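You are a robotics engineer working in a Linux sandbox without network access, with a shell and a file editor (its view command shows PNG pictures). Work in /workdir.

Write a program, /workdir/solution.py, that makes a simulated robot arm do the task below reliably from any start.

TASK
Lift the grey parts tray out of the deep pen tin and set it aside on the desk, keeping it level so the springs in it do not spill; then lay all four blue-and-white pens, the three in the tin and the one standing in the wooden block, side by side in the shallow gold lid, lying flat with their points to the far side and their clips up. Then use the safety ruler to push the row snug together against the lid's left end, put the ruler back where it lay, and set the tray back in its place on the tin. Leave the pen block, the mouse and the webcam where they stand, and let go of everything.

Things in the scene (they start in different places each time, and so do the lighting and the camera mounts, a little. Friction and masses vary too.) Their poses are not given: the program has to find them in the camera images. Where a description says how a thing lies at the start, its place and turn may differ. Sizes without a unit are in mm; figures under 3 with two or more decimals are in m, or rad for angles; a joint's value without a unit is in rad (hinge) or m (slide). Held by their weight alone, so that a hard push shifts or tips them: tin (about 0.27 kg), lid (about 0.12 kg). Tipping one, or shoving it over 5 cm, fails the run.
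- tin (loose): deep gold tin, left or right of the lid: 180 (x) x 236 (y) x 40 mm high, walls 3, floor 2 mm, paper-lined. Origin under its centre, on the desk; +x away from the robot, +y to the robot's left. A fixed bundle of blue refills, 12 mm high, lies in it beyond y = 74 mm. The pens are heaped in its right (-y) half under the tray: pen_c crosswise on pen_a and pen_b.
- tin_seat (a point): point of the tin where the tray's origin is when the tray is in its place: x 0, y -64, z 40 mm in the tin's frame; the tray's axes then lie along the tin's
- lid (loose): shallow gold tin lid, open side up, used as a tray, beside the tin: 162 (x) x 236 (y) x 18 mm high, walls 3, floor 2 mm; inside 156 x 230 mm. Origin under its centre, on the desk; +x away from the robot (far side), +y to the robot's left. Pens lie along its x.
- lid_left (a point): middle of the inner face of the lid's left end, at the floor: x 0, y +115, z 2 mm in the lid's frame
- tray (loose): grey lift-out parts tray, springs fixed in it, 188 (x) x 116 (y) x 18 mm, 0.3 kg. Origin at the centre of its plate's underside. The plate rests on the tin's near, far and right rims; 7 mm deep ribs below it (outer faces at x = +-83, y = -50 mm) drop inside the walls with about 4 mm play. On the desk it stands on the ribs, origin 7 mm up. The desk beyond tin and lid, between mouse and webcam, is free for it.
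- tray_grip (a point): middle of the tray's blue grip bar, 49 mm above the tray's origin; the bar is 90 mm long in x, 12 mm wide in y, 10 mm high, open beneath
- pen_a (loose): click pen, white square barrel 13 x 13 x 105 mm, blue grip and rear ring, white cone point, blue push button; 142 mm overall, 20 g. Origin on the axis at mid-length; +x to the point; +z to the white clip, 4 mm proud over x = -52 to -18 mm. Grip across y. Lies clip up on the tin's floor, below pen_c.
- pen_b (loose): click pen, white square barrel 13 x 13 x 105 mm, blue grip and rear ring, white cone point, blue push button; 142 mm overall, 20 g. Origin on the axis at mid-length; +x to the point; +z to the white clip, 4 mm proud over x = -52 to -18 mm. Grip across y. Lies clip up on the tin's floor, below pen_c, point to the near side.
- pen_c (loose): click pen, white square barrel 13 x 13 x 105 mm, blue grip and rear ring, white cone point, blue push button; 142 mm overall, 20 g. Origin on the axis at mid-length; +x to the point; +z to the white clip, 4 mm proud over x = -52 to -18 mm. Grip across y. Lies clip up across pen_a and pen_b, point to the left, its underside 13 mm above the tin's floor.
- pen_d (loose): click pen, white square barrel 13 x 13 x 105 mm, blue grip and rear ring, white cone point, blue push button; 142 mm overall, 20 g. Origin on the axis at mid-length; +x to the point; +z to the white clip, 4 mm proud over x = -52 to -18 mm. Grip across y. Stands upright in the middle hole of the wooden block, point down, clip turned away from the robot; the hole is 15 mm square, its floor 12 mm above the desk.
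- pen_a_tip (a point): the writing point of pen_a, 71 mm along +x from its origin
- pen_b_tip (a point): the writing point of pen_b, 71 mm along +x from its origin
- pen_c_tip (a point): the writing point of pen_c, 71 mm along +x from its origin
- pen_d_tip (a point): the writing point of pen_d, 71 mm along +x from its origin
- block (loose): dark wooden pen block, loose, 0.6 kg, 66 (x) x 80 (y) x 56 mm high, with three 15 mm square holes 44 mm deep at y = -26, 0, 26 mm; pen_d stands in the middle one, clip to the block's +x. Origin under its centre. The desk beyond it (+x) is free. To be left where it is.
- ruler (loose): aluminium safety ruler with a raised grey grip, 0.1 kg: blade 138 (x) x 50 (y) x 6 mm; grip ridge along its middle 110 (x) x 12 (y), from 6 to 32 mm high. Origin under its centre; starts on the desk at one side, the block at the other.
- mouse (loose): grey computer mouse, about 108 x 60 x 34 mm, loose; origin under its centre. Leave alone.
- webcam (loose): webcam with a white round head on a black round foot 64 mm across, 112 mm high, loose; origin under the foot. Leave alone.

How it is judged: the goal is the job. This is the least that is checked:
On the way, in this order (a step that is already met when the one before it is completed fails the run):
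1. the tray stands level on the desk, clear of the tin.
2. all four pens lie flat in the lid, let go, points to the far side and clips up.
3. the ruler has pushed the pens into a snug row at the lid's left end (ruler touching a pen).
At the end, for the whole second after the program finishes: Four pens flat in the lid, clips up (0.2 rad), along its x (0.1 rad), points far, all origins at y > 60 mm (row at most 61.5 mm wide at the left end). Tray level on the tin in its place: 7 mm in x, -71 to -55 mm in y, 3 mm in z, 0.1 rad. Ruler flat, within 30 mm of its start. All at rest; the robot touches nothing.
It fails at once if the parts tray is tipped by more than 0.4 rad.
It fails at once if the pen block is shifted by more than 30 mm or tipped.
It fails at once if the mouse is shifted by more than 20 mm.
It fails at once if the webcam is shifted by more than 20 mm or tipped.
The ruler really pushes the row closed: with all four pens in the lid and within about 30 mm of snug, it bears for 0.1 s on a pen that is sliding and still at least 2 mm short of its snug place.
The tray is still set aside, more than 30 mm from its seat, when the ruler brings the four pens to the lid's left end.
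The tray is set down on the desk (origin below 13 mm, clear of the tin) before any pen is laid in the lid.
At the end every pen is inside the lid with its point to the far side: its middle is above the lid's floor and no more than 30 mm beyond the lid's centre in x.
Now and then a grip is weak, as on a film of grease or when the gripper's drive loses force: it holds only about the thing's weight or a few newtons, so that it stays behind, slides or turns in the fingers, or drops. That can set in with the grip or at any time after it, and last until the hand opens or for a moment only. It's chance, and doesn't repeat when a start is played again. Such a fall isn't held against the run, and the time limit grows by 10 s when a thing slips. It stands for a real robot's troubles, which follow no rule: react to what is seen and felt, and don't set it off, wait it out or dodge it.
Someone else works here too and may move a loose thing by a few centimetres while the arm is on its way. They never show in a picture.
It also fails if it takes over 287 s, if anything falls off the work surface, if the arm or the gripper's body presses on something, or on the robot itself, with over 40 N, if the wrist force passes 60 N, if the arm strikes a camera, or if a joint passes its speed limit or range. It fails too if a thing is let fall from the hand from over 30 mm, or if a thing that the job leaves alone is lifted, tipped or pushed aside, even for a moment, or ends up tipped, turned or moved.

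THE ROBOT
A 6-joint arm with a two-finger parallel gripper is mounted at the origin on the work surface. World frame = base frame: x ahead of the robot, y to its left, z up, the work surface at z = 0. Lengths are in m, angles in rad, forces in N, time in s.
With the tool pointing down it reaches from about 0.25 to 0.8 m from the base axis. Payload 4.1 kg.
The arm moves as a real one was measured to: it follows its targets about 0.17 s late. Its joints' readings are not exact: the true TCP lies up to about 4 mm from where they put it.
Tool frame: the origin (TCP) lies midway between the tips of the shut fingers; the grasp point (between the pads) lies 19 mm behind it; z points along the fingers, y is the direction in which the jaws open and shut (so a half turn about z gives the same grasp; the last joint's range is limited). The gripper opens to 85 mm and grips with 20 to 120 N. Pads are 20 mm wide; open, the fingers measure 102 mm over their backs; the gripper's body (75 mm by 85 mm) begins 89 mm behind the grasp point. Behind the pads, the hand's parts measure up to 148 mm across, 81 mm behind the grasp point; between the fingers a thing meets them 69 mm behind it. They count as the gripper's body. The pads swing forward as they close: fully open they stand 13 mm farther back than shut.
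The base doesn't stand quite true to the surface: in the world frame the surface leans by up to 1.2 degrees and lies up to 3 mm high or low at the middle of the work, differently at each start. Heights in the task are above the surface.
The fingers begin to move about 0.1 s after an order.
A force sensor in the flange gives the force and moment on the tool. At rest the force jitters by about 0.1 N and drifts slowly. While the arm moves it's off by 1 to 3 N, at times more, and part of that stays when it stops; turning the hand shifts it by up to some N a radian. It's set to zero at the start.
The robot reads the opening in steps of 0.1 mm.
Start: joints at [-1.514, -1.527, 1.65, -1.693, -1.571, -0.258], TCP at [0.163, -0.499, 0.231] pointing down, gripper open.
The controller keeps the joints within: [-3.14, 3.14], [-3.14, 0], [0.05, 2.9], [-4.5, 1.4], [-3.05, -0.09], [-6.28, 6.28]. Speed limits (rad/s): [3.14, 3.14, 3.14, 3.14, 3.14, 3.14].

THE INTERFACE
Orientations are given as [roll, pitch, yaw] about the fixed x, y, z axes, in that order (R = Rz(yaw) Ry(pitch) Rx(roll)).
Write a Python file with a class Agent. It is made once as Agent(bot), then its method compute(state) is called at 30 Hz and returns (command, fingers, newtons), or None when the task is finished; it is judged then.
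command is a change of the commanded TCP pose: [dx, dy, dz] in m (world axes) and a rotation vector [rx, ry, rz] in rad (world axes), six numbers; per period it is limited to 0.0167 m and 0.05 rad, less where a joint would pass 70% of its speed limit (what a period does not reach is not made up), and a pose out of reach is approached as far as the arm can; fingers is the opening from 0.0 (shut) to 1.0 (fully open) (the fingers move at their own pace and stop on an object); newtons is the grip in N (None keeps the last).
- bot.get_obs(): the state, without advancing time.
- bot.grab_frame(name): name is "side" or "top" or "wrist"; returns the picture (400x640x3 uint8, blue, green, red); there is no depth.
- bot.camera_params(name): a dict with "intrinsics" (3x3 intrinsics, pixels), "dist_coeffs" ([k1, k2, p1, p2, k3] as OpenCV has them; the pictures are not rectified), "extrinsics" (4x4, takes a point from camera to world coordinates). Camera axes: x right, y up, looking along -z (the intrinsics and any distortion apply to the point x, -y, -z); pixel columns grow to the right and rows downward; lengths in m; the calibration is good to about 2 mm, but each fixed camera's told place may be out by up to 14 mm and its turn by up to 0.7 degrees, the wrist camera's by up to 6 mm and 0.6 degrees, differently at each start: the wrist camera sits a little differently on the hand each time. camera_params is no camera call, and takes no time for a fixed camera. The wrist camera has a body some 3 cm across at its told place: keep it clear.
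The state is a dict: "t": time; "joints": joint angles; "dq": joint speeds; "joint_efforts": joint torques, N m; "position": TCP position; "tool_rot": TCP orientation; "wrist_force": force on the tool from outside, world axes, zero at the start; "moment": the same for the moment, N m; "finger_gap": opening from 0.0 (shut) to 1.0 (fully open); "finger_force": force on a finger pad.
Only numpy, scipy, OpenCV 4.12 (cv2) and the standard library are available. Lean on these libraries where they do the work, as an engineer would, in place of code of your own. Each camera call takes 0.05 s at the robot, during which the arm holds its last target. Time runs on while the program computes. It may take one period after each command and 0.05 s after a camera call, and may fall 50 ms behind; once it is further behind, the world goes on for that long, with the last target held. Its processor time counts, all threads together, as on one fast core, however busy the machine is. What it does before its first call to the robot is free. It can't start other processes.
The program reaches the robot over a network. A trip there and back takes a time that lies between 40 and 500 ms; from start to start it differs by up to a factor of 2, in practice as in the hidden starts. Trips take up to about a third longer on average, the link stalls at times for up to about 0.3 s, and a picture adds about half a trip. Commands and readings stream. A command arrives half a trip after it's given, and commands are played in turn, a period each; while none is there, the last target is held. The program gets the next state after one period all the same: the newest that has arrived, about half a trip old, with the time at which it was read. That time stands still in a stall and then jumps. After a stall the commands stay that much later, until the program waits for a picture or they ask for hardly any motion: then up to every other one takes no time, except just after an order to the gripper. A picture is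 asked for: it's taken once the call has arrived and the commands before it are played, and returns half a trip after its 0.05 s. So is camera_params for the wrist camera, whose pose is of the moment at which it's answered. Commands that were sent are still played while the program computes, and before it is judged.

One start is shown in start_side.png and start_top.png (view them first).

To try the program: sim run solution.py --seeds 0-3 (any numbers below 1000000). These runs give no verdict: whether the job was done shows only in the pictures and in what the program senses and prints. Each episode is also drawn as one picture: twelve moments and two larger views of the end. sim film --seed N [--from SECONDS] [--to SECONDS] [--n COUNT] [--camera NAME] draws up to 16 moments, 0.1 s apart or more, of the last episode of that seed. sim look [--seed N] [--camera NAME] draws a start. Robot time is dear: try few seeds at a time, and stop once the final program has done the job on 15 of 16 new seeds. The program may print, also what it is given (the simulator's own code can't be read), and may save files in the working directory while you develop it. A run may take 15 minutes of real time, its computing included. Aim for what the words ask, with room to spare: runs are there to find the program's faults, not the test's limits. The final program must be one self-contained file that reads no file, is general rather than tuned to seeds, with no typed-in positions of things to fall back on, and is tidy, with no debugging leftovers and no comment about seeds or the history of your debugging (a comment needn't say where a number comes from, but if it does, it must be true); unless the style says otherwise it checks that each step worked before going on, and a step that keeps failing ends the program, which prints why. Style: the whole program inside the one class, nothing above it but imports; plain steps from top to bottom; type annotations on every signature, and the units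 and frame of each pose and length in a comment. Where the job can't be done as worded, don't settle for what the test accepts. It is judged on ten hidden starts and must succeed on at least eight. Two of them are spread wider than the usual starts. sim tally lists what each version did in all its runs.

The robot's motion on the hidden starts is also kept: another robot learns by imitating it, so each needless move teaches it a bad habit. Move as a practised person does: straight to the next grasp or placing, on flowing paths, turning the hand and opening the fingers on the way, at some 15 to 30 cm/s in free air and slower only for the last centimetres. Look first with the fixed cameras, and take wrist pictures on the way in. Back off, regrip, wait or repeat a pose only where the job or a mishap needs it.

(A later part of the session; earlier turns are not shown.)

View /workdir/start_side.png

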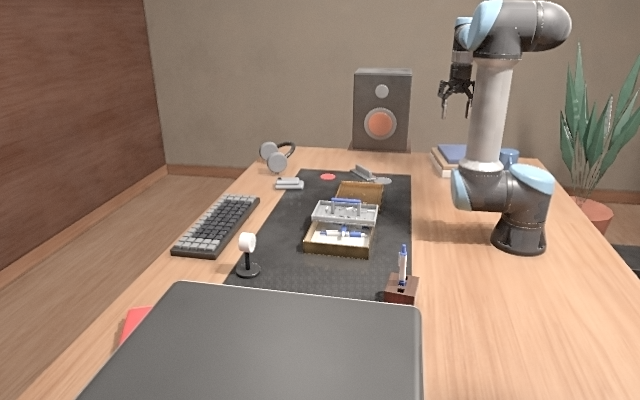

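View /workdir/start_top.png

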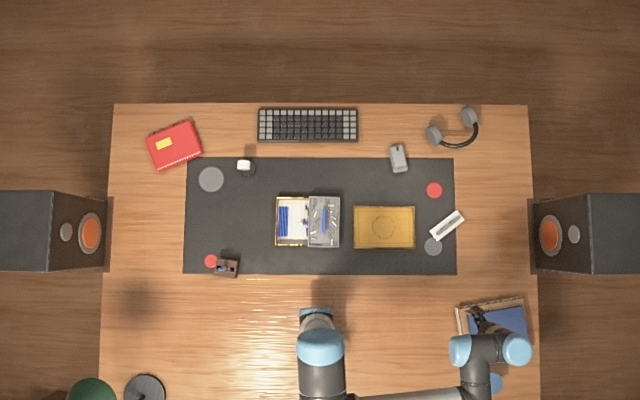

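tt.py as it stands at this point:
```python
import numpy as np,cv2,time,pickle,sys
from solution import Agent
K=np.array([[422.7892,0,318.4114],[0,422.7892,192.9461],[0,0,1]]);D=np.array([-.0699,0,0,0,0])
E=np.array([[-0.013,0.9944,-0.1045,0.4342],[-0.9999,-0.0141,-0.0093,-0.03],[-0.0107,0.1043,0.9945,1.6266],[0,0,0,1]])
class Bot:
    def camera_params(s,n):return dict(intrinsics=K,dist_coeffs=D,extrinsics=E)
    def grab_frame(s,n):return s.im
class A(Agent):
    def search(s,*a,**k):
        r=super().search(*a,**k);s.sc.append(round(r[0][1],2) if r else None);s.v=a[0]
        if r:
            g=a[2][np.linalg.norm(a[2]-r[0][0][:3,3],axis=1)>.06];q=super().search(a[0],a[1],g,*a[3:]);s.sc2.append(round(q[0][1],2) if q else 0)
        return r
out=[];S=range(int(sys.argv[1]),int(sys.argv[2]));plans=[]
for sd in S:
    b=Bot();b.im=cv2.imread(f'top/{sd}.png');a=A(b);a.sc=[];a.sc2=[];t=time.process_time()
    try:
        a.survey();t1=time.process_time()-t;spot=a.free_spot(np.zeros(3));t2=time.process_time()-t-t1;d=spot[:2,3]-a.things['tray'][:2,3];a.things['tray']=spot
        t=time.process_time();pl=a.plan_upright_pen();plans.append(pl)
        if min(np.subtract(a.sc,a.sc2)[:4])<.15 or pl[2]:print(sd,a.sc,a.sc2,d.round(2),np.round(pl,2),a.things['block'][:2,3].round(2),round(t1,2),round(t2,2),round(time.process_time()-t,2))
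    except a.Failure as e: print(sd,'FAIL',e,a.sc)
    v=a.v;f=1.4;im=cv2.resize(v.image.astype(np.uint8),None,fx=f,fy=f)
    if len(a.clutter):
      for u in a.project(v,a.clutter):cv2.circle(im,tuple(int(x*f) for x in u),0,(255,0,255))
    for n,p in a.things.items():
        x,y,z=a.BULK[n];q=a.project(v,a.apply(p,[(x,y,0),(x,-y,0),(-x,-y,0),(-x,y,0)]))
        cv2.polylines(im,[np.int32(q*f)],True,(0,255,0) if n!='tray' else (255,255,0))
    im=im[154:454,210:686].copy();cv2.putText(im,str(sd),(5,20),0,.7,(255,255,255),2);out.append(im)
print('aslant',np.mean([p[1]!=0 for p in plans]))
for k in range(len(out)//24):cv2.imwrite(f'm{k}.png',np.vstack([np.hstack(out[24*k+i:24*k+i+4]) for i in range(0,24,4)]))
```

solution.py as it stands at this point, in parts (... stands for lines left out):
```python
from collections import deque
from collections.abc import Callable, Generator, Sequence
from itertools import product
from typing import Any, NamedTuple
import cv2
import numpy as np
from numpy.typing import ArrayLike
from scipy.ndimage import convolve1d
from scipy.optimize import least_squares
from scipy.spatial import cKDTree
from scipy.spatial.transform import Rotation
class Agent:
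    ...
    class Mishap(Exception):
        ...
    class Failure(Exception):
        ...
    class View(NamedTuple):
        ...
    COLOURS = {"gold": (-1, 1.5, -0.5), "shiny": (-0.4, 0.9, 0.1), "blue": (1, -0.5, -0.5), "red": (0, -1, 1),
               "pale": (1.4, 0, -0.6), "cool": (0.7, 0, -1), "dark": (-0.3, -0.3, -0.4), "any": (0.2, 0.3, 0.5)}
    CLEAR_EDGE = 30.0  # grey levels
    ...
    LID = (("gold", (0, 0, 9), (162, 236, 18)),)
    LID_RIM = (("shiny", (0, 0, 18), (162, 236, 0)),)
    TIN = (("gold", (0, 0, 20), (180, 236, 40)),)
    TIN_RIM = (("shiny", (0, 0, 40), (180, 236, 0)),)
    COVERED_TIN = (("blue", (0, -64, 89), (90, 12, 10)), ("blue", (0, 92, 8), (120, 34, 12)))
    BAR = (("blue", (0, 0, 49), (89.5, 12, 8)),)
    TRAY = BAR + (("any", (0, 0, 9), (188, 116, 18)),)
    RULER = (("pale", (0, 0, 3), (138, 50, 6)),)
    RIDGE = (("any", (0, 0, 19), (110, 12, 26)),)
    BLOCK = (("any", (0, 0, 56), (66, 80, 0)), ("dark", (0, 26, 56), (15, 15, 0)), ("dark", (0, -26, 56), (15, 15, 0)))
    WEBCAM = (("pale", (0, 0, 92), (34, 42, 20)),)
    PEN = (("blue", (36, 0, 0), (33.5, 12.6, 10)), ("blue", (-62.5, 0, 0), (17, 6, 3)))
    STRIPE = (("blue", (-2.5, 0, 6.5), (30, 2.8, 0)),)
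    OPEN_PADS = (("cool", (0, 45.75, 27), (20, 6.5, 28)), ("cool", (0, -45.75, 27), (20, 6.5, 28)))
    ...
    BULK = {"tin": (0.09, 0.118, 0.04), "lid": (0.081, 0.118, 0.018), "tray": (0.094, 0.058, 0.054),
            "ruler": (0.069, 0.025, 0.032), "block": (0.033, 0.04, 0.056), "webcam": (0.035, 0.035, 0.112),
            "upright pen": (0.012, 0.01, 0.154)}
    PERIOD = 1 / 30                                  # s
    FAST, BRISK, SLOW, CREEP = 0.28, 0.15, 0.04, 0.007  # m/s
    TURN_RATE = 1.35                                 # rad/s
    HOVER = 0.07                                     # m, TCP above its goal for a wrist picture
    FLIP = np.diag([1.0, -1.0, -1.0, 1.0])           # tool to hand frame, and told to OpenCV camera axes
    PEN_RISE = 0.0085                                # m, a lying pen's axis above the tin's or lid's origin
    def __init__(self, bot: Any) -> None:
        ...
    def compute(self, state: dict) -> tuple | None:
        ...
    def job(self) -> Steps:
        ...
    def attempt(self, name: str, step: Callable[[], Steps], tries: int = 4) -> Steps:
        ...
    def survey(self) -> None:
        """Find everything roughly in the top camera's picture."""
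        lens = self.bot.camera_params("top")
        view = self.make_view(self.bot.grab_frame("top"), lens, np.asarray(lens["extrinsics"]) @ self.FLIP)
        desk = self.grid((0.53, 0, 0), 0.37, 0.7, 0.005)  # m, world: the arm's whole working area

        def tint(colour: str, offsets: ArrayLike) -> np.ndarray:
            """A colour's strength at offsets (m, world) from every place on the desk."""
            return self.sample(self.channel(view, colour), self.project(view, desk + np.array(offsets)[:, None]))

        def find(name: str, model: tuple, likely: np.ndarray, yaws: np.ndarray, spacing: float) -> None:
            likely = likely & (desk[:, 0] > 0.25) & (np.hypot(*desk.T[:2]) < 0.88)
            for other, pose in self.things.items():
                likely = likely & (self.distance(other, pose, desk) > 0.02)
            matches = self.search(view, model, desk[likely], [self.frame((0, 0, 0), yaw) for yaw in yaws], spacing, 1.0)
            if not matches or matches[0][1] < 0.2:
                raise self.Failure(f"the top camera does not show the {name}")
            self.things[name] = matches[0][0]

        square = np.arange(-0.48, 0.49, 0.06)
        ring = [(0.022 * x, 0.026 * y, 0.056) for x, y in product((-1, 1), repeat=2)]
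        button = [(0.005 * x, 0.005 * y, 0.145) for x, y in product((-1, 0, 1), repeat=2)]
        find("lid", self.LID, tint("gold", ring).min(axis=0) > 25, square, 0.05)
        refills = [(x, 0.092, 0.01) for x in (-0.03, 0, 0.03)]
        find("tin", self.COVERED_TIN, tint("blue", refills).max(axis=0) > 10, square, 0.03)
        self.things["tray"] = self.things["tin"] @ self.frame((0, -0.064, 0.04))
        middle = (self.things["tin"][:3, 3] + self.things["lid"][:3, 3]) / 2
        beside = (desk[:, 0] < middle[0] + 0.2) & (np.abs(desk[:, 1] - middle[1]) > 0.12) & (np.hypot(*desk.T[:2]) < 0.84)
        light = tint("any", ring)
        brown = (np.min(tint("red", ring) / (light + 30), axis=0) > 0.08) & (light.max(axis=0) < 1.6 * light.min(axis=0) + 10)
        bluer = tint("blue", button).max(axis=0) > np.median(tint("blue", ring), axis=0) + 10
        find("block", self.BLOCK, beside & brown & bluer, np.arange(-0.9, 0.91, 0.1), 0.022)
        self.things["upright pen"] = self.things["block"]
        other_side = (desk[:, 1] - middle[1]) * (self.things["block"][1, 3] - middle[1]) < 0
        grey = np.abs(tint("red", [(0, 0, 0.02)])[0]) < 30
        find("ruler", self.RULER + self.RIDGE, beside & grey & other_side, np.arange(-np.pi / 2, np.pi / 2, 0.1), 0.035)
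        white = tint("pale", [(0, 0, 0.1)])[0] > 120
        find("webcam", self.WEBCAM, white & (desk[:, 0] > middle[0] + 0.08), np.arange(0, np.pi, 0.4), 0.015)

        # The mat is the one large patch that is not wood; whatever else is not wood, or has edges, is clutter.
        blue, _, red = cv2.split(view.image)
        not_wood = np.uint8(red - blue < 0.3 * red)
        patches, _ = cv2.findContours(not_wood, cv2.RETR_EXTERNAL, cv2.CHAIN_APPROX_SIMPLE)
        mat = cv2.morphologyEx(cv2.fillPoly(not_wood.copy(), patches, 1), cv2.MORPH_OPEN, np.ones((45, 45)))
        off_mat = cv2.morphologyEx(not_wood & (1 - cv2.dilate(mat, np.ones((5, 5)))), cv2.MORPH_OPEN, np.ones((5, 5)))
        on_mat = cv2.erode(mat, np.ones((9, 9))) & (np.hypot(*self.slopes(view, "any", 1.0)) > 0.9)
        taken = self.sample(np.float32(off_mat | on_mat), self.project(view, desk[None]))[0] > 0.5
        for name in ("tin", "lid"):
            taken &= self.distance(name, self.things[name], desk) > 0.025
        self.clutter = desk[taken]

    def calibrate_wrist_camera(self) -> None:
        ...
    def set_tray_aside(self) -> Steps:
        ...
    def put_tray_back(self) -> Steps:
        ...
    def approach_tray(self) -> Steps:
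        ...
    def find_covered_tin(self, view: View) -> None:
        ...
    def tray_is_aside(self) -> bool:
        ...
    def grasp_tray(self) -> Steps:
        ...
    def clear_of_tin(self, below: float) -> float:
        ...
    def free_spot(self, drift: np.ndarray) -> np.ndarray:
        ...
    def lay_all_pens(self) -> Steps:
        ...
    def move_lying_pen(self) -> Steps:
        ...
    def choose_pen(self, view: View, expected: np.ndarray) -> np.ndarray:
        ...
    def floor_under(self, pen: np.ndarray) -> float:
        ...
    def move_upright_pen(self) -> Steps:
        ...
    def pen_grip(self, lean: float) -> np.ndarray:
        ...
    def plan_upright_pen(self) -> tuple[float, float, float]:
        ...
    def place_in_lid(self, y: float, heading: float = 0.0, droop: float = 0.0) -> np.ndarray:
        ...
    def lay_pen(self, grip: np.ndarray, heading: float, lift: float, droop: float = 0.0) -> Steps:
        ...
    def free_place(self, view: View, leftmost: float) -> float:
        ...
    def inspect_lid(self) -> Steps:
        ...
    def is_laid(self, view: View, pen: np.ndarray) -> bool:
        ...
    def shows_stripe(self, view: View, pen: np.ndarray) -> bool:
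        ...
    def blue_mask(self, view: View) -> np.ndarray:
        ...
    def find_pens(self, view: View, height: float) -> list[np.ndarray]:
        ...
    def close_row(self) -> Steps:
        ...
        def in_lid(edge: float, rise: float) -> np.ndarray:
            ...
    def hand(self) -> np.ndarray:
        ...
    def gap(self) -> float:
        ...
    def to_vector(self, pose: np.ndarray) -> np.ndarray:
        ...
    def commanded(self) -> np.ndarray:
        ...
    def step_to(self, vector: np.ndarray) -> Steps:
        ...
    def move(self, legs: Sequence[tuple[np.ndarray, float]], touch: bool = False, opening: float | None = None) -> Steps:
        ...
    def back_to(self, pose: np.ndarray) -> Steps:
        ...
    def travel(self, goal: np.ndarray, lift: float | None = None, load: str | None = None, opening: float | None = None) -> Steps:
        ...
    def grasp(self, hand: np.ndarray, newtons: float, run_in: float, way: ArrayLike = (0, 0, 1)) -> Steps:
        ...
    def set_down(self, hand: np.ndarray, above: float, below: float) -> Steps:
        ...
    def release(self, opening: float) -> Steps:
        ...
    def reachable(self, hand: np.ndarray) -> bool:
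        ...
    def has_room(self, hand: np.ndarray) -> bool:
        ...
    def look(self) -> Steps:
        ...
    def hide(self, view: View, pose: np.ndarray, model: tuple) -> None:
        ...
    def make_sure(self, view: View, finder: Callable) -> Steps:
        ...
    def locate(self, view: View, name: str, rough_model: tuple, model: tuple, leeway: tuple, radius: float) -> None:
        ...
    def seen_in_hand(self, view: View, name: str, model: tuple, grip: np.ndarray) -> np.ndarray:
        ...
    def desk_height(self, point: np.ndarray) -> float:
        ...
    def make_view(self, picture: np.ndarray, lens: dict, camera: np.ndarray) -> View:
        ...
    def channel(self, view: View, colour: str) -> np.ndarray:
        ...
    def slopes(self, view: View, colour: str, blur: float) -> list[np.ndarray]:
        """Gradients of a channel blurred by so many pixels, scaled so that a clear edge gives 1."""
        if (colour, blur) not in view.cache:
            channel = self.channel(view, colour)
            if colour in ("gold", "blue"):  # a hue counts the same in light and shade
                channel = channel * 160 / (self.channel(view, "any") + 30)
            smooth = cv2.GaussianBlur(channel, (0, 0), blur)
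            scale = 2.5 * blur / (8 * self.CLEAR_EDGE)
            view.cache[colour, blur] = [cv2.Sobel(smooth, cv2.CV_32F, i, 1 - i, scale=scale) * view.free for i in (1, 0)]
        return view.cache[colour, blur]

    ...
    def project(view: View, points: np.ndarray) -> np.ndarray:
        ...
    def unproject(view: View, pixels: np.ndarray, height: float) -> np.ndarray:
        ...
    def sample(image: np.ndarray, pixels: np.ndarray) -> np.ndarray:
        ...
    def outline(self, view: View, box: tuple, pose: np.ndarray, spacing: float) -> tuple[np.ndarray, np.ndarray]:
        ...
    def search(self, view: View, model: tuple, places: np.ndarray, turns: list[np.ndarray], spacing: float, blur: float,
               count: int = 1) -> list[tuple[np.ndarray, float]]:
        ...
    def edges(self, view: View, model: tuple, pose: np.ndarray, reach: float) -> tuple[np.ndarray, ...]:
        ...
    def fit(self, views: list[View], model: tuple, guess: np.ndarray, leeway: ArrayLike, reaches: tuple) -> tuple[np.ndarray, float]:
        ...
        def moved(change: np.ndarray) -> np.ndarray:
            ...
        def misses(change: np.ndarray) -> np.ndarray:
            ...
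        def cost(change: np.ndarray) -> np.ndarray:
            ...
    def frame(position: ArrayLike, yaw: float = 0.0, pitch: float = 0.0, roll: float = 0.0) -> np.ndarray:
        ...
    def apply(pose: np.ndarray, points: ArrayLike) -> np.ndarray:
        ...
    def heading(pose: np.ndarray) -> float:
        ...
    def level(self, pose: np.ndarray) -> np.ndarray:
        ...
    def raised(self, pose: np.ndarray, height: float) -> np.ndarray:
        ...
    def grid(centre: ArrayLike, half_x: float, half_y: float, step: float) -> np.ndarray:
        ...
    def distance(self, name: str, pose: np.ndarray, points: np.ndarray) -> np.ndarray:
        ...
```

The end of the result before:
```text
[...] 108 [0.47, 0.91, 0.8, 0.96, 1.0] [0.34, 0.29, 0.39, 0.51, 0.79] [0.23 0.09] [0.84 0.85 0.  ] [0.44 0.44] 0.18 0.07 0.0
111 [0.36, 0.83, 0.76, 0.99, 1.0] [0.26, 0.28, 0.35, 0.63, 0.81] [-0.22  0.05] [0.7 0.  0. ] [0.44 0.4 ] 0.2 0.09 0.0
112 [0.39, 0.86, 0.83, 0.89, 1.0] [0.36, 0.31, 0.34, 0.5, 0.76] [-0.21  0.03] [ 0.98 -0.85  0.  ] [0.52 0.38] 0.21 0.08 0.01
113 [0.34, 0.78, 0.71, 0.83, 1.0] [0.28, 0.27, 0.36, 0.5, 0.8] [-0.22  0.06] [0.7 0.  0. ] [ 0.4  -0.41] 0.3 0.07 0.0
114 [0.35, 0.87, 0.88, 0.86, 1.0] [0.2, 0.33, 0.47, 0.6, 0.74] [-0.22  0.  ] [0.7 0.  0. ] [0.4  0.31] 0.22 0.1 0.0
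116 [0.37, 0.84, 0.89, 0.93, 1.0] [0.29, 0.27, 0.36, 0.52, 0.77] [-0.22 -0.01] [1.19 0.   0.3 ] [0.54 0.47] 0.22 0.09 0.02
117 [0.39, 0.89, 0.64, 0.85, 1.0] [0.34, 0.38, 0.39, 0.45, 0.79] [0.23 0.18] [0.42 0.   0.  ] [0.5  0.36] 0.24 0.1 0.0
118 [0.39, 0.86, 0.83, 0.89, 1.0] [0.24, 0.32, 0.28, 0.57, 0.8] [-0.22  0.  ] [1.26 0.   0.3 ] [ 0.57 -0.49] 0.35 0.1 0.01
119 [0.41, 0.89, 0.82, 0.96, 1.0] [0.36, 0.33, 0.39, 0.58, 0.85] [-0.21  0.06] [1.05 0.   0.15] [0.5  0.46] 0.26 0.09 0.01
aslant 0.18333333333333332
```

```bash
cd /workdir; python3 - <<'E'
s=open('solution.py').read()
def rep(a,b,n=1):
    global s
    assert s.count(a)>=1,a
    s=s.replace(a,b)
rep('''yaws: np.ndarray, spacing: float) -> None:''','''yaws: np.ndarray, spacing: float, blur: float = 1.0) -> None:''')
rep('for yaw in yaws], spacing, 1.0)','for yaw in yaws], spacing, blur)')
rep('''find("lid", self.LID, tint("gold", ring).min(axis=0) > 25, square, 0.05)''','''find("lid", self.LID, tint("gold", np.multiply(ring, (2, 3, 0))).min(axis=0) > 25, square, 0.05, 2.0)''')
rep('''np.median(tint("blue", ring), axis=0) + 10
''','''np.median(tint("blue", ring), axis=0) + 10
        bluer &= tint("gold", button).min(axis=0) < min(np.median(tint("gold", ring)), 10) - 8
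''')
rep('''find("block", self.BLOCK, beside''','''find("block", self.BLOCK + self.BLOCK_TOP, beside''')
rep('''    WEBCAM =''','''    BLOCK_TOP = (("red", (0, 0, 56), (66, 80, 0)),)
    WEBCAM =''')
rep('if colour in ("gold", "blue"):','if colour in ("gold", "blue", "red"):')
open('solution.py','w').write(s)
s=open('tt.py').read()
rep("<.15 or pl[2]","<.17")
open('tt.py','w').write(s)
E
OMP_NUM_THREADS=1 python3 tt.py 0 120
```

```text
0 [0.84, 0.86, 0.46, 0.97, 1.0] [0.26, 0.33, 0.35, 0.54, 0.81] [0.22 0.08] [0.7 0.  0. ] [0.45 0.46] 0.29 0.1 0.0
2 [0.8, 0.79, 0.57, 0.9, 0.99] [0, 0.3, 0.41, 0.61, 0.69] [0.21 0.02] [ 1.19 -0.85  0.15] [0.59 0.43] 0.24 0.09 0.01
3 [0.6, 0.77, 0.46, 0.98, 1.0] [0, 0.29, 0.36, 0.54, 0.79] [0.2 0. ] [1.05 0.85 0.  ] [ 0.57 -0.46] 0.23 0.1 0.0
10 [0.82, 0.8, 0.41, 0.94, 1.0] [0, 0.3, 0.24, 0.6, 0.72] [-0.21  0.03] [0.7 0.  0. ] [0.46 0.44] 0.24 0.1 0.0
13 [0.6, 0.73, 0.37, 0.84, 0.98] [0, 0.28, 0.35, 0.52, 0.38] [ 0.2  -0.04] [0.84 0.   0.  ] [ 0.42 -0.5 ] 0.34 0.09 0.0
14 [0.86, 0.82, 0.45, 0.88, 1.0] [0.29, 0.36, 0.33, 0.53, 0.74] [-0.22 -0.01] [1.05 0.85 0.  ] [0.58 0.45] 0.24 0.08 0.0
16 [0.85, 0.85, 0.53, 0.75, 1.0] [0, 0.33, 0.31, 0.59, 0.67] [-0.22  0.05] [0.7 0.  0. ] [ 0.44 -0.49] 0.23 0.09 0.0
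17 [0.8, 0.76, 0.5, 0.98, 1.0] [0, 0.27, 0.35, 0.54, 0.7] [-0.21  0.04] [0.7 0.  0. ] [ 0.35 -0.41] 0.25 0.08 0.0
19 [0.69, 0.72, 0.29, 0.99, 1.0] [0, 0.25, 0.21, 0.53, 0.6] [-0.22  0.01] [0.7 0.  0. ] [0.38 0.46] 0.34 0.09 0.0
20 [0.52, 0.82, 0.34, 0.92, 1.0] [0, 0.32, 0.25, 0.48, 0.79] [ 0.19 -0.13] [1.33 0.85 0.15] [ 0.64 -0.43] 0.3 0.09 0.01
21 [0.73, 0.75, 0.51, 0.98, 1.0] [0.25, 0.27, 0.34, 0.44, 0.77] [-0.21  0.03] [0.7 0.  0. ] [ 0.38 -0.41] 0.23 0.08 0.0
25 [0.8, 0.76, 0.47, 0.82, 1.0] [0, 0.26, 0.3, 0.57, 0.81] [-0.22  0.01] [0.7 0.  0. ] [0.38 0.38] 0.26 0.09 0.0
31 [0.56, 0.86, 0.36, 0.88, 1.0] [0, 0.34, 0.34, 0.63, 0.73] [-0.22  0.  ] [0.7 0.  0. ] [ 0.47 -0.36] 0.25 0.09 0.0
34 [0.51, 0.81, 0.39, 0.94, 0.89] [0, 0.29, 0.26, 0.46, 0.38] [-0.22  0.  ] [0.7 0.  0. ] [0.52 0.38] 0.27 0.09 0.0
35 [0.59, 0.82, 0.44, 0.91, 1.0] [0, 0.32, 0.32, 0.55, 0.73] [-0.21 -0.03] [0.7 0.  0. ] [0.39 0.48] 0.24 0.08 0.0
38 [0.61, 0.8, 0.45, 0.89, 1.0] [0, 0.31, 0.29, 0.6, 0.5] [0.22 0.01] [0.7 0.  0. ] [0.46 0.36] 0.23 0.09 0.0
40 [0.71, 0.72, 0.47, 0.83, 1.0] [0, 0.3, 0.36, 0.59, 0.78] [-0.21  0.06] [1.05 0.85 0.  ] [ 0.49 -0.48] 0.3 0.1 0.0
41 [0.44, 0.84, 0.37, 0.89, 0.99] [0, 0.29, 0.33, 0.51, 0.83] [0.21 0.12] [0.7 0.  0. ] [0.37 0.4 ] 0.24 0.09 0.0
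45 [0.59, 0.83, 0.49, 0.94, 1.0] [0, 0.25, 0.34, 0.6, 0.55] [-0.22 -0.  ] [0.77 0.   0.  ] [ 0.38 -0.47] 0.32 0.1 0.0
49 [0.64, 0.75, 0.43, 0.95, 0.97] [0, 0.26, 0.35, 0.5, 0.71] [-0.22  0.01] [0.77 0.   0.  ] [ 0.42 -0.5 ] 0.44 0.08 0.0
51 [0.85, 0.83, 0.41, 0.96, 1.0] [0, 0.33, 0.36, 0.53, 0.77] [-0.22  0.01] [0.7 0.  0. ] [ 0.32 -0.31] 0.43 0.09 0.0
58 [0.62, 0.76, 0.48, 0.89, 1.0] [0, 0.3, 0.35, 0.5, 0.77] [-0.22  0.01] [0.91 0.   0.  ] [0.55 0.38] 0.25 0.09 0.0
63 [0.57, 0.79, 0.47, 0.96, 0.99] [0, 0.28, 0.34, 0.46, 0.73] [-0.22  0.07] [0.7 0.  0. ] [ 0.4  -0.37] 0.26 0.1 0.0
68 [0.65, 0.84, 0.44, 0.97, 1.0] [0, 0.32, 0.28, 0.49, 0.68] [-0.22  0.  ] [0.7 0.  0. ] [0.4  0.32] 0.29 0.1 0.0
71 [0.62, 0.51, 0.31, 0.99, 0.98] [0, 0.2, 0.27, 0.48, 0.46] [0.22 0.18] [1.19 0.85 0.3 ] [ 0.56 -0.46] 0.27 0.08 0.01
76 [0.68, 0.84, 0.41, 0.98, 1.0] [0.06, 0.34, 0.25, 0.57, 0.76] [-0.02 -0.14] [0.7 0.  0. ] [0.34 0.33] 0.39 0.1 0.0
78 [0.55, 0.85, 0.48, 0.81, 1.0] [0, 0.34, 0.35, 0.5, 0.79] [-0.22 -0.01] [0.7 0.  0. ] [0.36 0.36] 0.26 0.11 0.0
81 [0.62, 0.71, 0.46, 0.86, 1.0] [0, 0.3, 0.33, 0.55, 0.78] [-0.22  0.  ] [0.7 0.  0. ] [0.46 0.32] 0.25 0.09 0.0
83 [0.58, 0.81, 0.51, 0.93, 1.0] [0, 0.29, 0.35, 0.49, 0.75] [-0.13 -0.14] [1.05 0.85 0.  ] [0.57 0.41] 0.27 0.1 0.0
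85 [0.65, 0.78, 0.42, 0.92, 1.0] [0, 0.23, 0.34, 0.56, 0.78] [-0.22  0.11] [0.56 0.   0.  ] [ 0.33 -0.39] 0.29 0.08 0.0
86 [0.77, 0.67, 0.51, 0.96, 1.0] [0, 0.23, 0.35, 0.58, 0.72] [0.22 0.11] [0.7 0.  0. ] [ 0.47 -0.37] 0.26 0.09 0.0
88 [0.63, 0.85, 0.47, 0.66, 1.0] [0, 0.32, 0.35, 0.45, 0.79] [ 0.18 -0.14] [0.7 0.  0. ] [0.41 0.4 ] 0.24 0.09 0.0
92 [0.63, 0.8, 0.5, 1.0, 1.0] [0, 0.26, 0.37, 0.52, 0.81] [ 0.22 -0.01] [0.7 0.  0. ] [ 0.36 -0.37] 0.26 0.1 0.0
95 [0.6, 0.84, 0.4, 1.0, 1.0] [0, 0.31, 0.27, 0.63, 0.8] [-0.22  0.01] [1.05 0.85 0.  ] [0.57 0.42] 0.3 0.09 0.0
96 [0.83, 0.68, 0.49, 0.83, 1.0] [0, 0.21, 0.34, 0.62, 0.79] [-0.22  0.01] [1.05 0.   0.15] [ 0.49 -0.49] 0.39 0.08 0.01
109 [0.73, 0.84, 0.47, 0.97, 1.0] [0, 0.35, 0.34, 0.58, 0.64] [-0.22  0.01] [0.7 0.  0. ] [ 0.47 -0.43] 0.33 0.09 0.0
115 [0.64, 0.89, 0.47, 0.95, 1.0] [0, 0.31, 0.35, 0.51, 0.77] [-0.22  0.02] [0.7 0.  0. ] [0.4  0.43] 0.25 0.09 0.0
aslant 0.18333333333333332
```

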